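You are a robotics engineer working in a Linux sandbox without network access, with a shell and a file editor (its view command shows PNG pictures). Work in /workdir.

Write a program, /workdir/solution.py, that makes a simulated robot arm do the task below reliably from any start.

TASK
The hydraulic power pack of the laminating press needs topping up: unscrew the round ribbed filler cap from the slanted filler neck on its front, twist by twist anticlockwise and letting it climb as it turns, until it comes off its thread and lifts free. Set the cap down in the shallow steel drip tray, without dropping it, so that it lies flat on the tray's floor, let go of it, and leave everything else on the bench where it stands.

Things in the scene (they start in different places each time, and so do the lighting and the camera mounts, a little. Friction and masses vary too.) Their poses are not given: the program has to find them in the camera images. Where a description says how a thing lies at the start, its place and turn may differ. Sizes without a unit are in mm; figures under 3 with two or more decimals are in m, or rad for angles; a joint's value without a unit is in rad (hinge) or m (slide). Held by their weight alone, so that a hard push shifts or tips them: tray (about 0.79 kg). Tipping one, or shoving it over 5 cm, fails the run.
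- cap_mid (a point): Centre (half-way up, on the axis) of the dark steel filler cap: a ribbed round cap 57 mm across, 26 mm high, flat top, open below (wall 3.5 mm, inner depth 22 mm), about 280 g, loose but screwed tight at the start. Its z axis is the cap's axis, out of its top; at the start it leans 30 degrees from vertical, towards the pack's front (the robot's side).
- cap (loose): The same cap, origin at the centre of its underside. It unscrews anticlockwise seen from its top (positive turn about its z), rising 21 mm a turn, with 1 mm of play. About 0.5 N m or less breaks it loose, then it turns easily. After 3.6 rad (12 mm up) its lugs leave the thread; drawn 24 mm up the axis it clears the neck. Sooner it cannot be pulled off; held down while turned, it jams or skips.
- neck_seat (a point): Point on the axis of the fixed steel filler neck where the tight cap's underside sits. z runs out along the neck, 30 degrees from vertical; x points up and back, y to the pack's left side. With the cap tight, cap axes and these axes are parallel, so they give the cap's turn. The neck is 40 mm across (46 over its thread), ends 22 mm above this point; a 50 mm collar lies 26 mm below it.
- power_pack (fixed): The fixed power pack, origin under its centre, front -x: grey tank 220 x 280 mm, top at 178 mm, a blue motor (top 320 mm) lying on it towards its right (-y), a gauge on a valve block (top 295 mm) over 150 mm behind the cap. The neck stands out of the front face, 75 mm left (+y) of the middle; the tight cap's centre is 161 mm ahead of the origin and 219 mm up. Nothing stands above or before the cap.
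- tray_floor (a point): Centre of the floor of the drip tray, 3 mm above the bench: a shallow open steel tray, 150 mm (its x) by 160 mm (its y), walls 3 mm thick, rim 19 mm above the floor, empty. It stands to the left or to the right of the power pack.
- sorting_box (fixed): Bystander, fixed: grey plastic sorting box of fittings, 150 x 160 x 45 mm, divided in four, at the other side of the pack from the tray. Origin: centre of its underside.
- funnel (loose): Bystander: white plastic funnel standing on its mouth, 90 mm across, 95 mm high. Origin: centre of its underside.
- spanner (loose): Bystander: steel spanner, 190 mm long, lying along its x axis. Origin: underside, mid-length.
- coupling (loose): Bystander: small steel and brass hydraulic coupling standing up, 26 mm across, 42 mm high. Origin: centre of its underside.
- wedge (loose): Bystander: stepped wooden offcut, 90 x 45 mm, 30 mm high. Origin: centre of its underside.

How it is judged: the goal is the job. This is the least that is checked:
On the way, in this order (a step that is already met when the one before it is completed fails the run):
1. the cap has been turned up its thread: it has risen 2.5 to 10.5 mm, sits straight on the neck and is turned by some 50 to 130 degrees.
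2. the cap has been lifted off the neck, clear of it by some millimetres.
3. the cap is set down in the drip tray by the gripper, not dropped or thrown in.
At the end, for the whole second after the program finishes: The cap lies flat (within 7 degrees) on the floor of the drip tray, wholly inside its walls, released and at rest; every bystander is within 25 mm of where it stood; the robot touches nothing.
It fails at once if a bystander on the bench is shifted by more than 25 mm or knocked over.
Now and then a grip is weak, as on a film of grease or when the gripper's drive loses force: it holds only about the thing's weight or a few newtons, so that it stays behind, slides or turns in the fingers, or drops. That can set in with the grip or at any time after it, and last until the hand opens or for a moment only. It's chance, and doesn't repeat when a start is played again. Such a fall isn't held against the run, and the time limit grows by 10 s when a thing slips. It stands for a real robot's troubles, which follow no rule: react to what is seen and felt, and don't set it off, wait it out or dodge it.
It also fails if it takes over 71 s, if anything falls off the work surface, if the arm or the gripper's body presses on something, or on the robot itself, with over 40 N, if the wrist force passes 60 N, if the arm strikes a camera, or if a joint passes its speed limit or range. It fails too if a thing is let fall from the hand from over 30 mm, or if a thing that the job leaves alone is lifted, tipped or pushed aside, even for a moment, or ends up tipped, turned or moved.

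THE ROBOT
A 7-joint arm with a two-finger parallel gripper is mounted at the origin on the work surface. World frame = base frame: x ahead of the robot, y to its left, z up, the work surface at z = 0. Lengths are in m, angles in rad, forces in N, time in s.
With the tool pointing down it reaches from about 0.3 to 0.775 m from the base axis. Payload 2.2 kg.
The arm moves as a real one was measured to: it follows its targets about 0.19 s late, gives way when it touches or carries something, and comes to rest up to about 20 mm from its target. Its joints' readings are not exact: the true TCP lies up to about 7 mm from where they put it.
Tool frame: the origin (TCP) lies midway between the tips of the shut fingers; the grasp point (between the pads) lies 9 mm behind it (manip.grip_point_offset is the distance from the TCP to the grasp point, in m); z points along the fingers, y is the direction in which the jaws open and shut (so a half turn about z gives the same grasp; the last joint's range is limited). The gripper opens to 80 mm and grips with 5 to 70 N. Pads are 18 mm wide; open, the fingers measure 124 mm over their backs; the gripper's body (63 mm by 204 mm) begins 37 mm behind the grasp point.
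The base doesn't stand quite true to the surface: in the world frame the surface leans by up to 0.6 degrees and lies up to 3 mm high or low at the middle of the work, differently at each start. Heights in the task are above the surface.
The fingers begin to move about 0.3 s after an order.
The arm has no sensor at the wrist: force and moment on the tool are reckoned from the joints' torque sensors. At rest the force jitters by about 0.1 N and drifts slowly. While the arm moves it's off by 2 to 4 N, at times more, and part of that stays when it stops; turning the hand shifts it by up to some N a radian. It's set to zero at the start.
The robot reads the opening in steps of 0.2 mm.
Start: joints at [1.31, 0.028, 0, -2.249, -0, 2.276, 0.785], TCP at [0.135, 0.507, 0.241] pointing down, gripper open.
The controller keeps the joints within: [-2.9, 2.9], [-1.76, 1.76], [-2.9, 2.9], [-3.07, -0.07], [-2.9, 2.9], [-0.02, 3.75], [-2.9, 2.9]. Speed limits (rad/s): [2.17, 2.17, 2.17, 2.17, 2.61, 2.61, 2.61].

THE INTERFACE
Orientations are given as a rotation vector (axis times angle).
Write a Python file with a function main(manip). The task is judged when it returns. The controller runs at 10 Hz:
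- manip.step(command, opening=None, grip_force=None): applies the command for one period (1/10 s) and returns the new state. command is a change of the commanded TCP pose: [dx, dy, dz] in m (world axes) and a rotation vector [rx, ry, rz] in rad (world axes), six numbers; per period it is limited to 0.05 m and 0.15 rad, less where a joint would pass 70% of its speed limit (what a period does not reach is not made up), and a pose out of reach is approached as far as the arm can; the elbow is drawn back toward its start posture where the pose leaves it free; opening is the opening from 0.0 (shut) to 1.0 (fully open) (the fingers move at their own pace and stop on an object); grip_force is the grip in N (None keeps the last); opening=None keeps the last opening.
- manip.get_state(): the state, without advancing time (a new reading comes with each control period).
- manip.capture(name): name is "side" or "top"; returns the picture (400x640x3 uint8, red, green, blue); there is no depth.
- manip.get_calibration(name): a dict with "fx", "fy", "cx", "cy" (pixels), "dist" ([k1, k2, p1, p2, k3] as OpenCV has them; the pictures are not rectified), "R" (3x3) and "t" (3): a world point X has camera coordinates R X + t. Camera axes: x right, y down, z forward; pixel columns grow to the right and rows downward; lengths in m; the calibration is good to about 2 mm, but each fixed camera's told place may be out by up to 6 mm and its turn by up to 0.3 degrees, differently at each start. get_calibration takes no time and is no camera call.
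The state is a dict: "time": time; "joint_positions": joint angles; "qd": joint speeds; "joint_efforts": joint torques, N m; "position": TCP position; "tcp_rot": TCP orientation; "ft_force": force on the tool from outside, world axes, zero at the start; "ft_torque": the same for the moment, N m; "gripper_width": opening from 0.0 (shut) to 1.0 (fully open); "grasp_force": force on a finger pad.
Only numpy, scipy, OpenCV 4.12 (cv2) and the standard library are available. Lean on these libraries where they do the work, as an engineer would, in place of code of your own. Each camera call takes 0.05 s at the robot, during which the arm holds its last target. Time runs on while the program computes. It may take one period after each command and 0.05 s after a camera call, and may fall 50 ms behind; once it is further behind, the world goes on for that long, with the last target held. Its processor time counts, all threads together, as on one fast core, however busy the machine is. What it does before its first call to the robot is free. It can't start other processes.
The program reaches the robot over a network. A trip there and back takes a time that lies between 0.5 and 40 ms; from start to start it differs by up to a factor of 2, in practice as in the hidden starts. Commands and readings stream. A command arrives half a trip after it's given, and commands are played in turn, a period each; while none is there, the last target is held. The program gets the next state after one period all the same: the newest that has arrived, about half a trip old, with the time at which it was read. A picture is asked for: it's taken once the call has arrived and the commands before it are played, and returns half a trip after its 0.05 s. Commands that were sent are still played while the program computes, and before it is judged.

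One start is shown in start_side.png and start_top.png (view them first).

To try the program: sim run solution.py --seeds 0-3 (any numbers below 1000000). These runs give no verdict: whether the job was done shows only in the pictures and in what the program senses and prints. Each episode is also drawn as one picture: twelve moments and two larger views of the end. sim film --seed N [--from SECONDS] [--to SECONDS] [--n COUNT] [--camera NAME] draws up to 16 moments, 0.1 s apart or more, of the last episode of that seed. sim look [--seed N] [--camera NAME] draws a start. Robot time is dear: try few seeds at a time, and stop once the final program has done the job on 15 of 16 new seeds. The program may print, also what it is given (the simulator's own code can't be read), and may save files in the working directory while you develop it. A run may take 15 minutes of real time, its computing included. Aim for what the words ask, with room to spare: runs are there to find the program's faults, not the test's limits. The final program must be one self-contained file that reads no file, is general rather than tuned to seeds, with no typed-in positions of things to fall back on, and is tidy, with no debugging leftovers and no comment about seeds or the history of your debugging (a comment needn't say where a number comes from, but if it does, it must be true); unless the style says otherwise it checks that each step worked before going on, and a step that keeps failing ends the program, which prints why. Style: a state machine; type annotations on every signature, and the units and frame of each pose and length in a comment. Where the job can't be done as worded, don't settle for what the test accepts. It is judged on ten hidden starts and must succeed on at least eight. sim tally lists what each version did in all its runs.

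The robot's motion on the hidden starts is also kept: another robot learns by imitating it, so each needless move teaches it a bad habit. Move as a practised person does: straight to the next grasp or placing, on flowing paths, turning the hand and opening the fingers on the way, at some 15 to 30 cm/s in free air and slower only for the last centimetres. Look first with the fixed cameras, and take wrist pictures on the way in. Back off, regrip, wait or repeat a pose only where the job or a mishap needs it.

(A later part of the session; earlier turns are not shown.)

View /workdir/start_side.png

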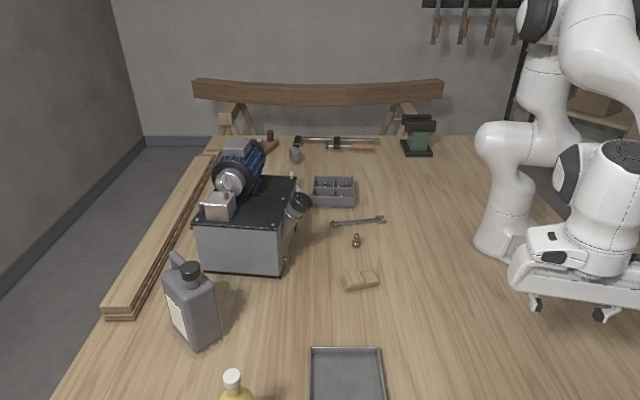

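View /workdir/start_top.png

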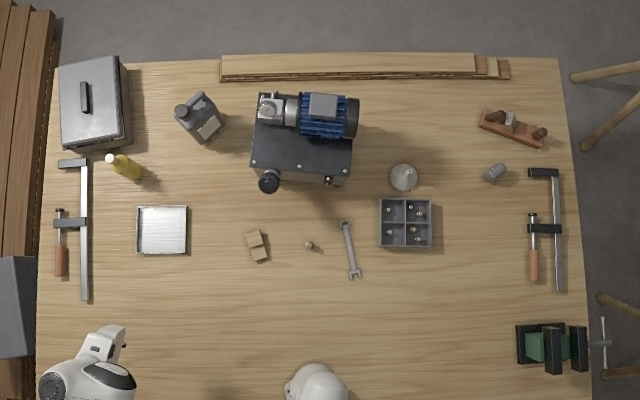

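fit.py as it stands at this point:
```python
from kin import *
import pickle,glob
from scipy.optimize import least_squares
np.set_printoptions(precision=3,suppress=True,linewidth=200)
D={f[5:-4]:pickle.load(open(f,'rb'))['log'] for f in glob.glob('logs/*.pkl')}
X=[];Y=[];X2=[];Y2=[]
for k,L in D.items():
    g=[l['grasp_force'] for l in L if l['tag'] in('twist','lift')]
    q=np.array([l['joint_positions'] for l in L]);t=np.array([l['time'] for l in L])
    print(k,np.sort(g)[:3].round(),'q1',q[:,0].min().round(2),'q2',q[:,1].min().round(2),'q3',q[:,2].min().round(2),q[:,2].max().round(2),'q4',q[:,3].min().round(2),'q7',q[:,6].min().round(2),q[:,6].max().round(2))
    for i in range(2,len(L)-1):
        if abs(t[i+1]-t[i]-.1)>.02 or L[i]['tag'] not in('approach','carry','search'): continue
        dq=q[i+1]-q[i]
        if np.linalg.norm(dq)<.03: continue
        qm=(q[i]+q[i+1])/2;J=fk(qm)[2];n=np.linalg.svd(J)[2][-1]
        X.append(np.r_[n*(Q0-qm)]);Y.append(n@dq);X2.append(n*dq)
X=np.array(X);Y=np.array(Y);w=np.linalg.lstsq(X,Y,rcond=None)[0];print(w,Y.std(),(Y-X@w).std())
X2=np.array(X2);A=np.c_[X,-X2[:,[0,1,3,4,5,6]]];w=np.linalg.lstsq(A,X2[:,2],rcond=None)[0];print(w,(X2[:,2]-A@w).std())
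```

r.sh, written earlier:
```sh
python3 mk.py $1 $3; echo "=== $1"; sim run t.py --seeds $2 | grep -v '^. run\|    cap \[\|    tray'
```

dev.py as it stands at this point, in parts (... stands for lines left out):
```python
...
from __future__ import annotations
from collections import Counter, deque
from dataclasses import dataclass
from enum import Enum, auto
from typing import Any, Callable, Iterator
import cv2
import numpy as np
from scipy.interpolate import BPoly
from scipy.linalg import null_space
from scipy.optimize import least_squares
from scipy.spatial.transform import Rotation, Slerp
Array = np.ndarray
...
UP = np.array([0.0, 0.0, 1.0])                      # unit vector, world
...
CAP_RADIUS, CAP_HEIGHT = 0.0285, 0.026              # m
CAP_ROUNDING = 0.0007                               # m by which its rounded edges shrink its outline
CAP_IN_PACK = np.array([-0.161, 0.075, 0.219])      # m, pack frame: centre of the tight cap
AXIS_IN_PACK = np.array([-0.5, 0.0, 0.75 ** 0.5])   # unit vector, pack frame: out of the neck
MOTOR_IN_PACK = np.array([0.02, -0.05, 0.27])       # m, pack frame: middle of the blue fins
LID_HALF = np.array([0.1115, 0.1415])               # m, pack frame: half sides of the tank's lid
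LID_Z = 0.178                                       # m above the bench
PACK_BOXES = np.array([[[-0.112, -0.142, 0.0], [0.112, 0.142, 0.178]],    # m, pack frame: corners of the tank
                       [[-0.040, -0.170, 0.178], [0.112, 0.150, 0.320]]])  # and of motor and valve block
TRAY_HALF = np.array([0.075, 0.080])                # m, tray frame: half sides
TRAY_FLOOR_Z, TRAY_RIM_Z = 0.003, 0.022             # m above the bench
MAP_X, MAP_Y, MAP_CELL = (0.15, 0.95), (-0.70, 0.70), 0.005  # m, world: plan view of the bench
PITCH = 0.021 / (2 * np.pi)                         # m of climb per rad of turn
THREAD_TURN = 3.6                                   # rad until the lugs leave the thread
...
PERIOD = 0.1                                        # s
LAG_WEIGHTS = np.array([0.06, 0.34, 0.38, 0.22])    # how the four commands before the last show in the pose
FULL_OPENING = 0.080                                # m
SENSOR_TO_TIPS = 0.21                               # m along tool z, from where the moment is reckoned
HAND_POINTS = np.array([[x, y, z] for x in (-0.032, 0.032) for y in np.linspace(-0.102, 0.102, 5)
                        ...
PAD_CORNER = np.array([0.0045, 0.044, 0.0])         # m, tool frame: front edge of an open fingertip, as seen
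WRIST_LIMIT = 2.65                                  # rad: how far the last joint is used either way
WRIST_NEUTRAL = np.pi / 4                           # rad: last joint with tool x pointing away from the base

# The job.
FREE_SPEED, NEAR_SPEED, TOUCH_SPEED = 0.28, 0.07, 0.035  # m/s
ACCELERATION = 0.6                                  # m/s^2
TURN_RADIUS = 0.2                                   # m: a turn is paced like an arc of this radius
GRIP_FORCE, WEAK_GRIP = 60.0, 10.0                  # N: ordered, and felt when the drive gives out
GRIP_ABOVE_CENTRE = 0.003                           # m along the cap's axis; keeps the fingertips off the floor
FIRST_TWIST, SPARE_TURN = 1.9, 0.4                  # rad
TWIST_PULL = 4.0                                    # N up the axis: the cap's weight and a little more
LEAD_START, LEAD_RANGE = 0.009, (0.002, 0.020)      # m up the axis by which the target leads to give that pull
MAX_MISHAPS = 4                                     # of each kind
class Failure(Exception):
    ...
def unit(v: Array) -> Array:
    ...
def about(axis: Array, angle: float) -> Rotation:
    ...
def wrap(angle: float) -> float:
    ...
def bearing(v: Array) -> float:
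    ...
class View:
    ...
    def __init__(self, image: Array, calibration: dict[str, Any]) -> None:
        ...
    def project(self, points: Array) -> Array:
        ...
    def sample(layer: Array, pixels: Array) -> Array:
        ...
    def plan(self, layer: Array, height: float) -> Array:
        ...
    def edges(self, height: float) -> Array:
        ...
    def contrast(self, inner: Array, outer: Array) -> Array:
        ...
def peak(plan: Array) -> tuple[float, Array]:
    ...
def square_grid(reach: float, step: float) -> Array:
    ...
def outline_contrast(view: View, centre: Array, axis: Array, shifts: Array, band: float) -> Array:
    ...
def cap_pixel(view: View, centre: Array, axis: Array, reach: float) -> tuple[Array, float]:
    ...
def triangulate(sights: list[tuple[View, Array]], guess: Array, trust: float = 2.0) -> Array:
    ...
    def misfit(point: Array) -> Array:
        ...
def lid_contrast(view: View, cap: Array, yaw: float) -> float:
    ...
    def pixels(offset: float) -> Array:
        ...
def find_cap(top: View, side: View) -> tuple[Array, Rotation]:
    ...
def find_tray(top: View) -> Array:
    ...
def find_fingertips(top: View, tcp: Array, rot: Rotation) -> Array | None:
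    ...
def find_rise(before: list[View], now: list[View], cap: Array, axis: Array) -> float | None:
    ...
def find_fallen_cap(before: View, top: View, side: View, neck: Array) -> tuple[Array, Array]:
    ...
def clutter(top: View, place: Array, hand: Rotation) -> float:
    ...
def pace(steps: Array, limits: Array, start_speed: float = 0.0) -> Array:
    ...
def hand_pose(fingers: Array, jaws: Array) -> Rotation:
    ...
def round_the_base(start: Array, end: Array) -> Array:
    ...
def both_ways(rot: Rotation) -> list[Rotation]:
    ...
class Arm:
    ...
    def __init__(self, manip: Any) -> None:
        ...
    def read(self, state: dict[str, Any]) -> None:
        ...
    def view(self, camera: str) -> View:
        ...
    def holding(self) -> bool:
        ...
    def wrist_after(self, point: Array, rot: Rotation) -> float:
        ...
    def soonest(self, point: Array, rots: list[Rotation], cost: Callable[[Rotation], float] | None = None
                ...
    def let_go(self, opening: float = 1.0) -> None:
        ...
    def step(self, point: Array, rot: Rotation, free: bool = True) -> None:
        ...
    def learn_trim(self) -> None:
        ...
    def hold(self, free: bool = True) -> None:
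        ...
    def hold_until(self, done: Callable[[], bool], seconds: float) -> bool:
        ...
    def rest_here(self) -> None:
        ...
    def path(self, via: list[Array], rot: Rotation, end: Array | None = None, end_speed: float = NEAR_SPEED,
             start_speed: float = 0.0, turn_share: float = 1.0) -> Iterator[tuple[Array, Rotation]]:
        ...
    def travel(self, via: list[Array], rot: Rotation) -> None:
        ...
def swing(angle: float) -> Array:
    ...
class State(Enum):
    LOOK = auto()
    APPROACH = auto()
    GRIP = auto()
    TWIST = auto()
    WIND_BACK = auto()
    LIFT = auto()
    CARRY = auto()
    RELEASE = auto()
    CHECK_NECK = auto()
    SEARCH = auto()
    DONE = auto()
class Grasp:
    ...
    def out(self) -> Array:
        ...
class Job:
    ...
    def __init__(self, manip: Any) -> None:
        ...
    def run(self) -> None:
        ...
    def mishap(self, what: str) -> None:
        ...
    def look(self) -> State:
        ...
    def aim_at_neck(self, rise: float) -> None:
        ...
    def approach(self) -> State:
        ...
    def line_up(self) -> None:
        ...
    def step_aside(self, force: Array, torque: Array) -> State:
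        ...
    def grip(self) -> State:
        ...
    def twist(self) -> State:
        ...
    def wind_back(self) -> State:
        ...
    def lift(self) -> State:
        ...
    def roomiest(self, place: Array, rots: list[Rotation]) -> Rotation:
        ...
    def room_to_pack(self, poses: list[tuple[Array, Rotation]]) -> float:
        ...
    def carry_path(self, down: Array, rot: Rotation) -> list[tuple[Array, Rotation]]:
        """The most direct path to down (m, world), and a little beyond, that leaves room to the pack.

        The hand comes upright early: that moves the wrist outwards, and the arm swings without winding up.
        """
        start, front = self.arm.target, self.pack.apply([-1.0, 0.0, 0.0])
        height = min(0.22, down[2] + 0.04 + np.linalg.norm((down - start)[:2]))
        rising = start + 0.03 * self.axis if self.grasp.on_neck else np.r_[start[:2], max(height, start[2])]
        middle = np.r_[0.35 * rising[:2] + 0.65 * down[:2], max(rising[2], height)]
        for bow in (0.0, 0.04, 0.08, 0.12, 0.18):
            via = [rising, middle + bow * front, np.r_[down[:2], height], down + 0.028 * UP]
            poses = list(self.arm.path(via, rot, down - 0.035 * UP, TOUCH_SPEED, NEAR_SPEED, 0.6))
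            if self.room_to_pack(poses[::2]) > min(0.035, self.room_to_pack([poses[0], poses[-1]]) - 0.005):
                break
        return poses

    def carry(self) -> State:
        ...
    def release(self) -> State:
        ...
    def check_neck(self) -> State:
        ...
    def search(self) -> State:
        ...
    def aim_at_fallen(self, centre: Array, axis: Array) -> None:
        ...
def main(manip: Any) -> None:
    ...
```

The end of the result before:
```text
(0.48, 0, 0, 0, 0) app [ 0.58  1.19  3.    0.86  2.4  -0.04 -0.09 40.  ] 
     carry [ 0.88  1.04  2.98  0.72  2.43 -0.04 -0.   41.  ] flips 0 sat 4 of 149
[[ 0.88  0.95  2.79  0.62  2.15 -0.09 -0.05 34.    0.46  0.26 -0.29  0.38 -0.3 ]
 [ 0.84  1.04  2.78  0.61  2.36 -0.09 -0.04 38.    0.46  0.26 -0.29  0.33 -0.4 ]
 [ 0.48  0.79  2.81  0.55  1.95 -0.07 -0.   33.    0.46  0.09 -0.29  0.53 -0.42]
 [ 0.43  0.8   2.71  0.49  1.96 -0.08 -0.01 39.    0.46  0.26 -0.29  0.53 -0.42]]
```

```bash
cd /workdir; python3 - <<'E'
s=open('dev.py').read()
s=s.replace("(0.0, 0.04, 0.08, 0.12, 0.18)","(0.0, 0.04, 0.08, 0.12, 0.16, 0.2)").replace("middle + bow * front, np.r_[down[:2], height],","middle + bow * (front + 0.5 * UP), np.r_[down[:2], height + 0.7 * bow],")
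open('dev.py','w').write(s)
E
OMP_NUM_THREADS=1 python3 ks.py "[(.48,0,0,0,0)]"
sh r.sh none 20-22 | grep -v 'printed\|LOOK\|APPROACH\|WIND\|LIFT'; python3 fit.py | grep '36464\|18295\|4594'
```

```text
(0.48, 0, 0, 0, 0) app [ 0.58  1.19  3.    0.86  2.4  -0.04 -0.09 40.  ] 
     carry [ 0.91  1.07  2.98  0.72  2.43 -0.04 -0.03 42.  ] flips 0 sat 2 of 149
[[ 0.91  1.07  2.76  0.64  2.36 -0.1  -0.04 38.    0.46  0.26 -0.29  0.33 -0.4 ]
 [ 0.8   0.95  2.72  0.61  2.14 -0.11 -0.04 35.    0.46  0.26 -0.29  0.38 -0.3 ]
 [ 0.5   0.89  2.8   0.61  2.14 -0.11 -0.03 37.    0.46  0.09 -0.29  0.45 -0.5 ]
 [ 0.44  0.6   2.52  0.33  1.9  -0.11 -0.03 40.    0.52  0.26 -0.29  0.53 -0.42]]
=== none
seed 20: ran (18.19 s, 0.16 s of it while the program computed)
  peaks (forces smoothed over 0.04 s; joint_speed as a share of its limit): {'wrist_N': 11.97, 'joint_speed': 0.55}
    tips 0.83 [-3.5 -6.1  0. ]
       aim [ 0.8 -6.1 -2.5]
      4.3 s  GRIP
      4.7 s  TWIST
       seat [-0.1 -9.3 -2.5] q7 -0.43
      9.2 s  GRIP
      9.4 s  TWIST
       seat [-0.2 -7.7 -2.5] q7 -0.69
     12.1 s  CARRY
       down [ 2.  -2.8 20.8] q7 -1.86 tilt 0.6
     15.6 s  RELEASE
    key 36464 [ 0.432 -0.027  0.219] 0.01 [ 0.455 -0.51   0.003]
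seed 21: ran (18.43 s, 0.2 s of it while the program computed)
  peaks (forces smoothed over 0.04 s; joint_speed as a share of its limit): {'wrist_N': 14.43, 'joint_speed': 0.52}
    tips 0.77 [ 1.8  1.1 -0. ]
       aim [ 3.2  0.4 -1.2]
      4.4 s  GRIP
      4.7 s  TWIST
       seat [ 4.2 -1.2 -1.2] q7 -0.21
      9.2 s  GRIP
      9.5 s  TWIST
       seat [ 3.8 -0.3 -1.2] q7 -0.43
     12.1 s  CARRY
       down [ 1.3 -1.6 21.6] q7 -1.68 tilt 0.3
     15.8 s  RELEASE
    key 18295 [ 0.492 -0.014  0.219] -0.24 [ 0.525 -0.495  0.003]
seed 22: ran (18.55 s, 0.21 s of it while the program computed)
  peaks (forces smoothed over 0.04 s; joint_speed as a share of its limit): {'wrist_N': 10.08, 'joint_speed': 0.68}
    tips 0.97 [-6.7 -7.5 -0.1]
       aim [ 6.4 -5.6  0.5]
      4.7 s  GRIP
      5.0 s  TWIST
       seat [ 9.  -3.7  0.5] q7 -1.8
      9.5 s  GRIP
      9.8 s  TWIST
       seat [ 6.7 -2.7  0.5] q7 -1.97
     12.4 s  CARRY
       down [ 1.8  0.9 15.4] q7 0.41 tilt 0.9
     15.9 s  RELEASE
    key 4594 [ 0.534 -0.08   0.219] 0.1 [0.38  0.395 0.003]
seed 20 drawn, picture: /workdir/pics/film_41_20.png
seed 21 drawn, picture: /workdir/pics/film_41_21.png
seed 22 drawn, picture: /workdir/pics/film_41_22.png
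18295 [60. 60. 60.] q1 -0.67 q2 -0.6 q3 -0.49 0.38 q4 -2.82 q7 -1.68 1.65
4594 [60. 60. 60.] q1 -0.17 q2 -0.55 q3 -0.72 0.55 q4 -2.73 q7 -2.02 0.79
36464 [60. 60. 60.] q1 -0.67 q2 -0.84 q3 -0.94 0.0 q4 -3.0 q7 -1.9 1.04
```

```bash
cd /workdir; sed -i 's/^TURN_RADIUS = 0.2   /TURN_RADIUS = 0.215 /' dev.py; grep -v '# DEBUG' dev.py > solution.py; cat solution.py | sed -n '1,60p;235,700p'; awk 'length>118' solution.py
```

View /workdir/pics/film_41_20.png

```text
"""Unscrews the power pack's filler cap and sets it down in the drip tray.

Lengths are in m, angles in rad, forces in N and times in s. Poses are in the world frame
(the robot's base frame) unless a comment names another one.
"""
from __future__ import annotations

from collections import Counter, deque
from dataclasses import dataclass
from enum import Enum, auto
from typing import Any, Callable, Iterator

import cv2
import numpy as np
from scipy.interpolate import BPoly
from scipy.linalg import null_space
from scipy.optimize import least_squares
from scipy.spatial.transform import Rotation, Slerp

Array = np.ndarray
cv2.setNumThreads(1)

UP = np.array([0.0, 0.0, 1.0])                      # unit vector, world

# The scene.
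CAP_RADIUS, CAP_HEIGHT = 0.0285, 0.026              # m
CAP_ROUNDING = 0.0007                               # m by which its rounded edges shrink its outline
CAP_IN_PACK = np.array([-0.161, 0.075, 0.219])      # m, pack frame: centre of the tight cap
AXIS_IN_PACK = np.array([-0.5, 0.0, 0.75 ** 0.5])   # unit vector, pack frame: out of the neck
MOTOR_IN_PACK = np.array([0.02, -0.05, 0.27])       # m, pack frame: middle of the blue fins
LID_HALF = np.array([0.1115, 0.1415])               # m, pack frame: half sides of the tank's lid
LID_Z = 0.178                                       # m above the bench
PACK_BOXES = np.array([[[-0.112, -0.142, 0.0], [0.112, 0.142, 0.178]],    # m, pack frame: corners of the tank
                       [[-0.040, -0.170, 0.178], [0.112, 0.150, 0.320]]])  # and of motor and valve block
TRAY_HALF = np.array([0.075, 0.080])                # m, tray frame: half sides
TRAY_FLOOR_Z, TRAY_RIM_Z = 0.003, 0.022             # m above the bench
MAP_X, MAP_Y, MAP_CELL = (0.15, 0.95), (-0.70, 0.70), 0.005  # m, world: plan view of the bench
PITCH = 0.021 / (2 * np.pi)                         # m of climb per rad of turn
THREAD_TURN = 3.6                                   # rad until the lugs leave the thread

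# The robot.
PERIOD = 0.1                                        # s
LAG_WEIGHTS = np.array([0.06, 0.34, 0.38, 0.22])    # how the four commands before the last show in the pose
FULL_OPENING = 0.080                                # m
SENSOR_TO_TIPS = 0.21                               # m along tool z, from where the moment is reckoned
HAND_POINTS = np.array([[x, y, z] for x in (-0.032, 0.032) for y in np.linspace(-0.102, 0.102, 5)
                        for z in (-0.037, -0.1)] + [[0.0, 0.0, 0.04]])  # m from the grasp point, tool frame
PAD_CORNER = np.array([0.0045, 0.044, 0.0])         # m, tool frame: front edge of an open fingertip, as seen
WRIST_LIMIT = 2.65                                  # rad: how far the last joint is used either way
WRIST_NEUTRAL = np.pi / 4                           # rad: last joint with tool x pointing away from the base

# The job.
FREE_SPEED, NEAR_SPEED, TOUCH_SPEED = 0.28, 0.07, 0.035  # m/s
ACCELERATION = 0.6                                  # m/s^2
TURN_RADIUS = 0.215                                 # m: a turn is paced like an arc of this radius
GRIP_FORCE, WEAK_GRIP = 60.0, 10.0                  # N: ordered, and felt when the drive gives out
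GRIP_ABOVE_CENTRE = 0.003                           # m along the cap's axis; keeps the fingertips off the floor
FIRST_TWIST, SPARE_TURN = 1.9, 0.4                  # rad
TWIST_PULL = 4.0                                    # N up the axis: the cap's weight and a little more
LEAD_START, LEAD_RANGE = 0.009, (0.002, 0.020)      # m up the axis by which the target leads to give that pull
        floor, margin = outside < 0, (outside > 0.004) & (outside < 0.02)
        kernel = (floor / floor.sum() - margin / margin.sum()).astype(np.float32)
        score, place = peak(cv2.filter2D(grey, -1, kernel) - rough)
        if score > best:
            best, centre = score, place
    if best < 0.45:
        raise Failure("the drip tray is not to be seen")
    return np.r_[centre, TRAY_FLOOR_Z]


def find_fingertips(top: View, tcp: Array, rot: Rotation) -> Array | None:
    """Level shift (m, world) from where the joints put the open fingertips to where they are seen.

    tcp (m, world) and rot are the hand's pose by the joints. None if the black tips do not show.
    """
    jaws = rot.apply([0.0, 1.0, 0.0])
    basis = np.array([unit(np.cross(UP, jaws)), jaws])   # rows: ahead of the hand, along the jaws
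    shifts = square_grid(0.015, 0.00075) @ basis
    # Spots (m, along the basis): two on the tip, then two ahead of it and one on each side.
    spots = np.array([[-3, -2], [-3, 2], [3, -2], [3, 2], [-3, -8], [-3, 8]]) * 0.001 @ basis
    scores = np.zeros(len(shifts))
    for side in (-1.0, 1.0):
        light = top.sample(top.light, top.project(tcp + rot.apply(PAD_CORNER * [1.0, side, 1.0]) + shifts + spots))
        scores += np.tanh((light[:, 2:] - light[:, :2].mean(axis=1, keepdims=True)) / 0.8).mean(axis=1) / 2
    return shifts[scores.argmax(), 0] if scores.max() > 0.55 else None


def find_rise(before: list[View], now: list[View], cap: Array, axis: Array) -> float | None:
    """How far (m) the cap has climbed since it was tight at cap (m, world); None if it has left the neck.

    The top view comes first in each list.
    """
    rises = np.arange(0.0, 0.0141, 0.001)
    scores = []
    for old, new in zip(before, now):
        pixel, full = cap_pixel(old, cap, axis, 10.5)
        tight = triangulate([(old, pixel)], cap)
        scores.append([outline_contrast(new, tight + rise * axis, axis, square_grid(0.25, 0.25), 1.2).max() / full
                       for rise in rises])
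    return float(rises[np.sum(scores, axis=0).argmax()]) if max(scores[0]) > 0.65 else None


def find_fallen_cap(before: View, top: View, side: View, neck: Array) -> tuple[Array, Array]:
    """Centre (m, world) and axis of a cap that lies where the picture before had none.

    neck (m, world) is where the cap sat; the hole it leaves there is ignored.
    """
    change = np.clip(before.light - top.light, 0.0, 0.8) + np.clip(before.warmth - top.warmth, 0.0, 0.4)
    cv2.circle(change, tuple(int(c) for c in top.project(neck)), 13, 0.0, cv2.FILLED)
    plan = cv2.blur(top.plan(change, CAP_HEIGHT), (9, 9))
    plan[:round((0.23 - MAP_X[0]) / MAP_CELL)] = 0.0      # the parked arm shows there
    score, place = peak(plan)
    if score < 0.25:
        raise Failure("the cap fell and is not to be seen")
    poses = [(0.0, 0.0)] + [(lean, heading) for lean in (20.0, 40.0, 60.0) for heading in range(0, 360, 20)]
    poses += [(90.0, heading) for heading in range(0, 180, 15)]
    best, sights, guess, axis = -np.inf, [], np.zeros(3), UP
    for lean, heading in np.radians(poses):
        trial = np.array([np.sin(lean) * np.cos(heading), np.sin(lean) * np.sin(heading), np.cos(lean)])
        centre = np.r_[place, CAP_HEIGHT / 2 * np.cos(lean) + CAP_RADIUS * np.sin(lean)]
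        fits = [(view, *cap_pixel(view, centre, trial, reach)) for view, reach in ((top, 4.5), (side, 13.5))]
        score = sum(fit[2] for fit in fits) + (0.0 if lean else 0.05)
        if score > best:
            best, guess, axis = score, centre, trial
            sights = [(view, pixel) for view, pixel, contrast in fits if view is top or contrast > 0.4]
    resting, stereo = triangulate(sights, guess), triangulate(sights, guess, 0.1)
    lies_on_something = stereo[2] - guess[2] > 0.011
    return (stereo if lies_on_something else resting), axis


def clutter(top: View, place: Array, hand: Rotation) -> float:
    """How much stands under the fingers and the gripper's body of a hand at place (m, world)."""
    across, along = np.meshgrid(np.linspace(-1.0, 1.0, 9), np.r_[-0.14:-0.03:0.01, 0.04:0.15:0.01])
    footprint = np.c_[(across * np.where(np.abs(along) < 0.075, 0.015, 0.05)).ravel(), along.ravel()]
    xy = place[:2] + footprint @ hand.as_matrix()[:2, :2].T
    heights = np.where(np.abs(along) < 0.075, 0.02, 0.06).ravel()
    warmth = top.sample(top.warmth, top.project(np.c_[xy, heights]))
    return float(np.clip((np.abs(warmth / top.wood - 1.0) - 0.35) / 0.3, 0.0, 1.0).mean())


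# ---------------------------------------------------------------------------- motion

def pace(steps: Array, limits: Array, start_speed: float = 0.0) -> Array:
    """Fractional sample index, for each period, of a move that speeds up and slows down evenly.

    steps are the distances (m) between the samples, limits the speed (m/s) allowed at each.
    """
    run = 2 * ACCELERATION * np.r_[0.0, np.cumsum(steps)]
    squared = np.r_[max(start_speed, 0.005), limits[1:-1], 0.005] ** 2
    speeding = np.minimum.accumulate(squared - run) + run
    braking = np.minimum.accumulate((squared + run)[::-1])[::-1] - run
    speed = np.sqrt(np.minimum(speeding, braking))
    times = np.r_[0.0, np.cumsum(2 * steps / (speed[1:] + speed[:-1]))]
    ticks = np.linspace(0.0, times[-1], max(int(np.ceil(times[-1] / PERIOD)), 1) + 1)[1:]
    return np.interp(ticks, times, np.arange(len(times)))


def hand_pose(fingers: Array, jaws: Array) -> Rotation:
    """Tool orientation with its z along fingers and its y along jaws (unit vectors, world)."""
    return Rotation.from_matrix(np.c_[np.cross(jaws, fingers), jaws, fingers])


def round_the_base(start: Array, end: Array) -> Array:
    """Via point between two points (m, world) that keeps the arm from folding up on the way."""
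    middle = (start + end) / 2
    return np.r_[0.48 * unit(middle[:2]), middle[2]]


def both_ways(rot: Rotation) -> list[Rotation]:
    """The two tool orientations that give the same grasp."""
    return [rot, rot * about(UP, np.pi)]


class Arm:
    """Steers the grasp point, and learns a trim for the sag and friction of the joints as it goes."""

    def __init__(self, manip: Any) -> None:
        self.manip = manip
        self.read(manip.get_state())
        self.target, self.target_rot = self.point, self.rot           # grasp point (m), world
        self.sent, self.sent_rot = self.state["position"], self.rot   # commanded TCP (m), world
        self.trim, self.trim_rot = np.zeros(3), np.zeros(3)           # m and rad, world
        self.recent = deque([(self.sent, self.sent_rot)] * 4, maxlen=4)
        self.opening = 1.0

    def read(self, state: dict[str, Any]) -> None:
        self.state = state
        self.rot = Rotation.from_rotvec(state["tcp_rot"])
        self.point = state["position"] - self.manip.grip_point_offset * self.rot.apply(UP)  # m, world
        self.force = np.asarray(state["ft_force"])                    # N, world; its bias shifts with the pose
        self.torque = np.asarray(state["ft_torque"])                  # N m, world
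        self.gap = state["gripper_width"] * FULL_OPENING              # m
        self.wrist = state["joint_positions"][6]                      # rad

    def view(self, camera: str) -> View:
        return View(self.manip.capture(camera), self.manip.get_calibration(camera))

    def holding(self) -> bool:
        return abs(self.gap - 2 * CAP_RADIUS) < 0.006

    def wrist_after(self, point: Array, rot: Rotation) -> float:
        """Rough angle (rad) of the last joint after the shortest turn to rot at point (m, world)."""
        heading = bearing(self.target_rot.apply([0.0, 1.0, 0.0])) + np.pi / 2
        now = self.wrist + wrap(WRIST_NEUTRAL + bearing(self.target) - heading - self.wrist)
        return now + bearing(point) - bearing(self.target) - (rot * self.target_rot.inv()).as_rotvec()[2]

    def soonest(self, point: Array, rots: list[Rotation], cost: Callable[[Rotation], float] | None = None
                ) -> Rotation:
        """Of the orientations at point (m, world), the cheapest that the wrist reaches with little turning."""
        return min(rots, key=lambda rot: 0.06 * (rot * self.target_rot.inv()).magnitude()
                   + max(0.0, abs(self.wrist_after(point, rot)) - 2.0) * 5.0 + (cost(rot) if cost else 0.0))

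    def let_go(self, opening: float = 1.0) -> None:
        """Opens the fingers and waits until they are off the cap."""
        self.opening = opening
        if not self.hold_until(lambda: self.gap > 2 * CAP_RADIUS + 0.002, 2.0):
            raise Failure("the fingers do not open")

    def step(self, point: Array, rot: Rotation, free: bool = True) -> None:
        """One period towards a grasp point (m, world) and orientation; free if the hand touches nothing."""
        tcp = point + self.trim + self.manip.grip_point_offset * rot.apply(UP)
        tcp_rot = Rotation.from_rotvec(self.trim_rot) * rot
        move, turn = tcp - self.sent, (tcp_rot * self.sent_rot.inv()).as_rotvec()
        move *= min(1.0, 0.049 / (np.linalg.norm(move) + 1e-9))
        turn *= min(1.0, 0.149 / (np.linalg.norm(turn) + 1e-9))
        self.read(self.manip.step(np.r_[move, turn], self.opening, GRIP_FORCE))
        self.sent, self.sent_rot = self.sent + move, Rotation.from_rotvec(turn) * self.sent_rot
        if free:
            self.learn_trim()
        self.target, self.target_rot = point, rot
        self.recent.append((self.sent, self.sent_rot))

    def learn_trim(self) -> None:
        """Moves the trim towards the miss that lag does not explain, warily while the hand is fast."""
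        misses = np.array([tcp - self.state["position"] for tcp, _ in self.recent])
        turns = np.array([(rot * self.rot.inv()).as_rotvec() for _, rot in self.recent])
        speed = np.linalg.norm(misses[-1] - misses[0]) / (3 * PERIOD)
        rate = np.linalg.norm(turns[-1] - turns[0]) / (3 * PERIOD)
        gain = 0.7 / (1.0 + (speed / 0.17) ** 4)
        self.trim += gain * (np.clip(LAG_WEIGHTS @ misses, -0.08, 0.08) - self.trim)
        self.trim_rot += 0.5 * gain / (1.0 + (rate / 0.2) ** 2) * (LAG_WEIGHTS @ turns - self.trim_rot)

    def hold(self, free: bool = True) -> None:
        self.step(self.target, self.target_rot, free)

    def hold_until(self, done: Callable[[], bool], seconds: float) -> bool:
        """Keeps still, touching something, until done() or for seconds at most."""
        for _ in range(round(seconds / PERIOD)):
            if done():
                break
            self.hold(free=False)
        return done()

    def rest_here(self) -> None:
        """Takes the present pose for the target, which lets off any push or pull."""
        self.target = self.point

    def path(self, via: list[Array], rot: Rotation, end: Array | None = None, end_speed: float = NEAR_SPEED,
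             start_speed: float = 0.0, turn_share: float = 1.0) -> Iterator[tuple[Array, Rotation]]:
        """Poses, one a period, of a curve that is drawn towards the via points and reaches the last.

        The hand turns to rot over the first turn_share of the curve. If end is given, the path runs on
        straight to it, slowing to end_speed (m/s). Points are in m, world.
        """
        shares = np.linspace(0.0, 1.0, 200)
        points = BPoly(np.array([self.target, *via])[:, None], [0.0, 1.0])(shares)
        turned = 0.5 - 0.5 * np.cos(np.pi * np.minimum(shares / turn_share, 1.0))
        limits = np.full(200, FREE_SPEED)
        if end is not None:
            points = np.r_[points, np.linspace(via[-1], end, 61)[1:]]
            turned, limits = np.r_[turned, np.ones(60)], np.r_[limits, end_speed * np.clip(np.linspace(1.8, 0.2, 60), 1.0, None)]
        turning = Slerp([0.0, 1.0], Rotation.concatenate([self.target_rot, rot]))
        arc = TURN_RADIUS * (rot * self.target_rot.inv()).magnitude()
        steps = np.maximum(np.linalg.norm(np.diff(points, axis=0), axis=1), arc * np.diff(turned)) + 1e-9
        samples = np.arange(len(points))
        for at in pace(steps, limits, start_speed):
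            point = np.array([np.interp(at, samples, column) for column in points.T])
            yield point, turning(np.interp(at, samples, turned))

    def travel(self, via: list[Array], rot: Rotation) -> None:
        """Follows path() through free air."""
        for pose in self.path(via, rot):
            self.step(*pose)


def swing(angle: float) -> Array:
    """Angle turned (rad) after each period of a smooth turn by angle."""
    return angle * pace(np.full(100, TURN_RADIUS * abs(angle) / 100), np.full(101, FREE_SPEED)) / 100


# ---------------------------------------------------------------------------- the job

class State(Enum):
    LOOK = auto()
    APPROACH = auto()
    GRIP = auto()
    TWIST = auto()
    WIND_BACK = auto()
    LIFT = auto()
    CARRY = auto()
    RELEASE = auto()
    CHECK_NECK = auto()
    SEARCH = auto()
    DONE = auto()


@dataclass
class Grasp:
    """Where the cap is to be taken."""
    point: Array       # m, world: grasp point
    rot: Rotation      # tool orientation, world
    cap_axis: Array    # unit vector, world
    on_neck: bool

    @property
    def out(self) -> Array:
        """Unit vector (world) along which the hand comes in and leaves."""
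        return -self.rot.apply(UP)


class Job:
    """The state machine: each state's method does its step, checks it and returns the next state."""

    top: View           # the pictures of the start
    side: View
    cap: Array          # m, world: centre of the tight cap as the cameras see it
    pack: Rotation      # turn of the power pack, world
    axis: Array         # unit vector, world: out of the neck
    tray: Array         # m, world: centre of the tray's floor
    seat: Array         # m, world: grasp point on the tight cap, corrected by touch
    grasp: Grasp

    def __init__(self, manip: Any) -> None:
        self.arm = Arm(manip)
        self.home = self.arm.point, self.arm.rot   # m, world; the arm hides nothing from there
        self.lined_up = False
        self.turned = 0.0                          # rad: how far the cap is unscrewed
        self.free_force = np.zeros(3)              # N, world: reading just before the fingers close
        self.axis_in_hand = -UP                    # unit vector, tool frame: the held cap's axis
        self.mishaps: Counter[str] = Counter()

    def run(self) -> None:
        steps = {State.LOOK: self.look, State.APPROACH: self.approach, State.GRIP: self.grip,
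                 State.TWIST: self.twist, State.WIND_BACK: self.wind_back, State.LIFT: self.lift,
                 State.CARRY: self.carry, State.RELEASE: self.release,
                 State.CHECK_NECK: self.check_neck, State.SEARCH: self.search}
        state = State.LOOK
        while state is not State.DONE:
            print(f"{self.arm.state['time']:5.1f} s  {state.name}")
            state = steps[state]()

    def mishap(self, what: str) -> None:
        print(f"{self.arm.state['time']:5.1f} s  mishap: {what}")
        self.mishaps[what] += 1
        if self.mishaps[what] >= MAX_MISHAPS:
            raise Failure(f"{what}, {MAX_MISHAPS} times")

    def look(self) -> State:
        self.top, self.side = self.arm.view("top"), self.arm.view("side")
        self.cap, self.pack = find_cap(self.top, self.side)
        self.tray = find_tray(self.top)
        self.axis = self.pack.apply(AXIS_IN_PACK)
        self.seat = self.cap + GRIP_ABOVE_CENTRE * self.axis
        self.aim_at_neck(0.0)
        return State.APPROACH

    def aim_at_neck(self, rise: float) -> None:
        """Plans the grasp, jaws level, of a cap that has climbed by rise (m)."""
        rot = hand_pose(-self.axis, self.pack.apply([0.0, -1.0, 0.0]))
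        self.grasp = Grasp(self.seat + rise * self.axis, self.arm.soonest(self.seat, both_ways(rot)), self.axis, True)

    def approach(self) -> State:
        """Brings the open fingers down around the cap, and feels whether one lands on it."""
        arm, grasp = self.arm, self.grasp
        arm.opening = 1.0
        out, above = grasp.out, grasp.point + 0.07 * grasp.out
        distance = np.linalg.norm(above - arm.target)
        via = [above + out * min(0.08 if grasp.on_neck else 0.2, distance / 2), above]
        if abs(bearing(above) - bearing(arm.target)) > 0.8:
            via.insert(0, round_the_base(arm.target, via[0]))
        goal = grasp.point   # line_up() may move the grasp from here
        force, torque, waited = None, arm.torque, 0
        for point, rot in arm.path(via, grasp.rot, goal):
            arm.step(point + grasp.point - goal, rot)
            if not self.lined_up and np.linalg.norm(arm.point - goal) < 0.085:
                self.line_up()
            if np.linalg.norm(point - goal) > 0.030:
                continue
            while force is None and waited < 10 and np.linalg.norm(np.cross(arm.point - grasp.point, out)) > 0.004:
                arm.hold()
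                waited += 1
            if force is None:
                force, torque = arm.force, arm.torque
            elif (arm.force - force) @ out > 8.0:
                return self.step_aside(arm.force - force, arm.torque - torque)
        arm.opening = 0.0
        for _ in range(3):
            arm.hold()
            if (arm.force - force) @ out > 8.0:
                return self.step_aside(arm.force - force, arm.torque - torque)
        return State.GRIP

    def line_up(self) -> None:
        """Sees fingertips and cap in one picture, which cancels the errors of camera and joints."""
        arm = self.arm
        self.lined_up = True
        before = arm.state["position"]
        top = arm.view("top")
        shift = find_fingertips(top, (before + arm.manip.get_state()["position"]) / 2, arm.rot)
        if shift is not None:
            cap = triangulate([(top, cap_pixel(top, self.cap, self.axis, 6.0)[0])], self.cap)
            self.seat = self.grasp.point = cap - shift + GRIP_ABOVE_CENTRE * self.axis

    def step_aside(self, force: Array, torque: Array) -> State:
        """Backs off and aims further towards the finger that met this force (N) and torque (N m), world."""
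        self.mishap("a finger landed on something")
        arm, grasp = self.arm, self.grasp
        arm.opening = 1.0
        moment = torque - np.cross(SENSOR_TO_TIPS * -grasp.out, force)
        jaws = grasp.rot.apply([0.0, 1.0, 0.0])
        shift = 0.008 * np.sign(moment @ np.cross(jaws, grasp.out)) * jaws
        grasp.point = grasp.point + shift
        if grasp.on_neck:
            self.seat = self.seat + shift
        arm.rest_here()
        arm.travel([arm.point + 0.02 * grasp.out, grasp.point + 0.07 * grasp.out], grasp.rot)
        return State.APPROACH

    def grip(self) -> State:
        arm = self.arm
        self.free_force = arm.force
        arm.opening = 0.0
        arm.hold_until(lambda: arm.gap < 0.045 or arm.state["grasp_force"] > GRIP_FORCE / 2, 0.9)
        if not arm.holding():
            self.mishap("the fingers missed the cap")
            return State.CHECK_NECK if self.grasp.on_neck else State.SEARCH
        if arm.state["grasp_force"] < WEAK_GRIP:
            self.mishap("the grip is weak")
            arm.let_go()
            return State.GRIP
        self.axis_in_hand = self.grasp.rot.inv().apply(self.grasp.cap_axis)
        return State.TWIST if self.grasp.on_neck else State.LIFT

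    def twist(self) -> State:
        """Turns the cap with a slight pull, so that it climbs, and follows the axis that the jaws feel."""
        arm, axis = self.arm, self.axis
        wanted = FIRST_TWIST if self.turned < 0.5 else THREAD_TURN + SPARE_TURN - self.turned
        angle = min(wanted, arm.wrist + WRIST_LIMIT)
        start, start_rot, first_rot = arm.point, arm.target_rot, arm.rot
        centre = self.seat + axis * ((start - self.seat) @ axis)   # m, world: on the axis, at the hand's height
        normal, moment = 0.05 * np.eye(3), np.zeros(3)
        lead, gaps, limp = LEAD_START, [], 0
        for goal in swing(angle):
            # The middle of the shut jaws crosses the cap's axis; least squares over the turn locate it.
            across, jaws, _ = arm.rot.as_matrix().T
            jaws = unit(jaws - axis * (jaws @ axis))
            normal += np.outer(jaws, jaws)
            moment += jaws * (jaws @ (arm.point - centre))
            shift = np.linalg.solve(normal, moment)
            off_centre = 0.7 * across * (across @ (arm.point - centre - shift))
            lead = np.clip(lead + 0.0002 * ((arm.force - self.free_force) @ axis + TWIST_PULL), *LEAD_RANGE)
            arm.step(centre + shift + off_centre + axis * (PITCH * goal + lead * min(1.0, 0.2 + goal / 0.2)), about(axis, goal) * start_rot,
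                     free=False)
            done = (arm.rot * first_rot.inv()).as_rotvec() @ axis
            threaded = self.turned + done < THREAD_TURN - 0.3
            outran_thread = threaded and (arm.point - start) @ axis > PITCH * done + 0.005
            gaps.append(arm.gap)
            ribs_pass = np.abs(np.diff(gaps[2:])).sum() > 0.0025
            limp = 0 if arm.state["grasp_force"] > WEAK_GRIP else limp + 1
            if outran_thread or ribs_pass or limp > 1 or not arm.holding():
                self.mishap("the cap slipped while it was turned")
                return State.CHECK_NECK
        self.seat = self.seat + shift
        self.turned += angle
        return State.LIFT if self.turned > THREAD_TURN + SPARE_TURN / 2 else State.WIND_BACK

    def wind_back(self) -> State:
        """Lets go and turns the open hand back around the cap for the next twist."""
        arm = self.arm
        arm.let_go()
        to_go = THREAD_TURN + SPARE_TURN - self.turned
        angle = max(min(to_go, FIRST_TWIST), to_go + 0.3 - WRIST_LIMIT - arm.wrist)
        start_rot = arm.target_rot
        point = self.seat + self.axis * PITCH * min(self.turned, THREAD_TURN)
        for goal in swing(-min(angle, WRIST_LIMIT - arm.wrist)):
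            arm.step(point, about(self.axis, goal) * start_rot)
        arm.opening = 0.0
        for _ in range(3):
            arm.hold()
        return State.GRIP

    def lift(self) -> State:
        """Draws the cap straight out until it is clear, and feels whether the thread still holds it."""
        arm, out = self.arm, self.axis if self.grasp.on_neck else UP
        start, force = arm.point, arm.force
        for _ in range(20):
            arm.step(arm.target + out * NEAR_SPEED * PERIOD, arm.target_rot, free=False)
            if not arm.holding():
                self.mishap("the cap stayed behind")
                return State.CHECK_NECK if self.grasp.on_neck else State.SEARCH
            if (arm.point - start) @ out > 0.018:
                return State.CARRY
            if (force - arm.force) @ out > 14.0:
                break
        self.mishap("the cap does not lift")
        if not self.grasp.on_neck:
            return State.SEARCH
        # It has turned less than the hand; how much less is known only roughly.
        self.turned = THREAD_TURN + SPARE_TURN - 1.5
        arm.rest_here()
        arm.hold(free=False)
        return State.TWIST if arm.wrist + WRIST_LIMIT > 1.4 else State.WIND_BACK

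    def roomiest(self, place: Array, rots: list[Rotation]) -> Rotation:
        """Of the hand's orientations at place (m, world), one with free room that is soon reached."""
        return self.arm.soonest(place, rots, lambda rot: clutter(self.top, place, rot))

    def room_to_pack(self, poses: list[tuple[Array, Rotation]]) -> float:
        """Least distance (m) of the hand from the power pack over these poses (m, world)."""
        points = np.concatenate([point + rot.apply(HAND_POINTS) for point, rot in poses])
        in_pack = (self.pack.inv().apply(points - self.cap) + CAP_IN_PACK)[:, None]
        return float(np.linalg.norm(in_pack - np.clip(in_pack, PACK_BOXES[:, 0], PACK_BOXES[:, 1]), axis=2).min())

    def carry_path(self, down: Array, rot: Rotation) -> list[tuple[Array, Rotation]]:
        """The most direct path to down (m, world), and a little beyond, that leaves room to the pack.

            turned, limits = np.r_[turned, np.ones(60)], np.r_[limits, end_speed * np.clip(np.linspace(1.8, 0.2, 60), 1.0, None)]
            arm.step(centre + shift + off_centre + axis * (PITCH * goal + lead * min(1.0, 0.2 + goal / 0.2)), about(axis, goal) * start_rot,
```

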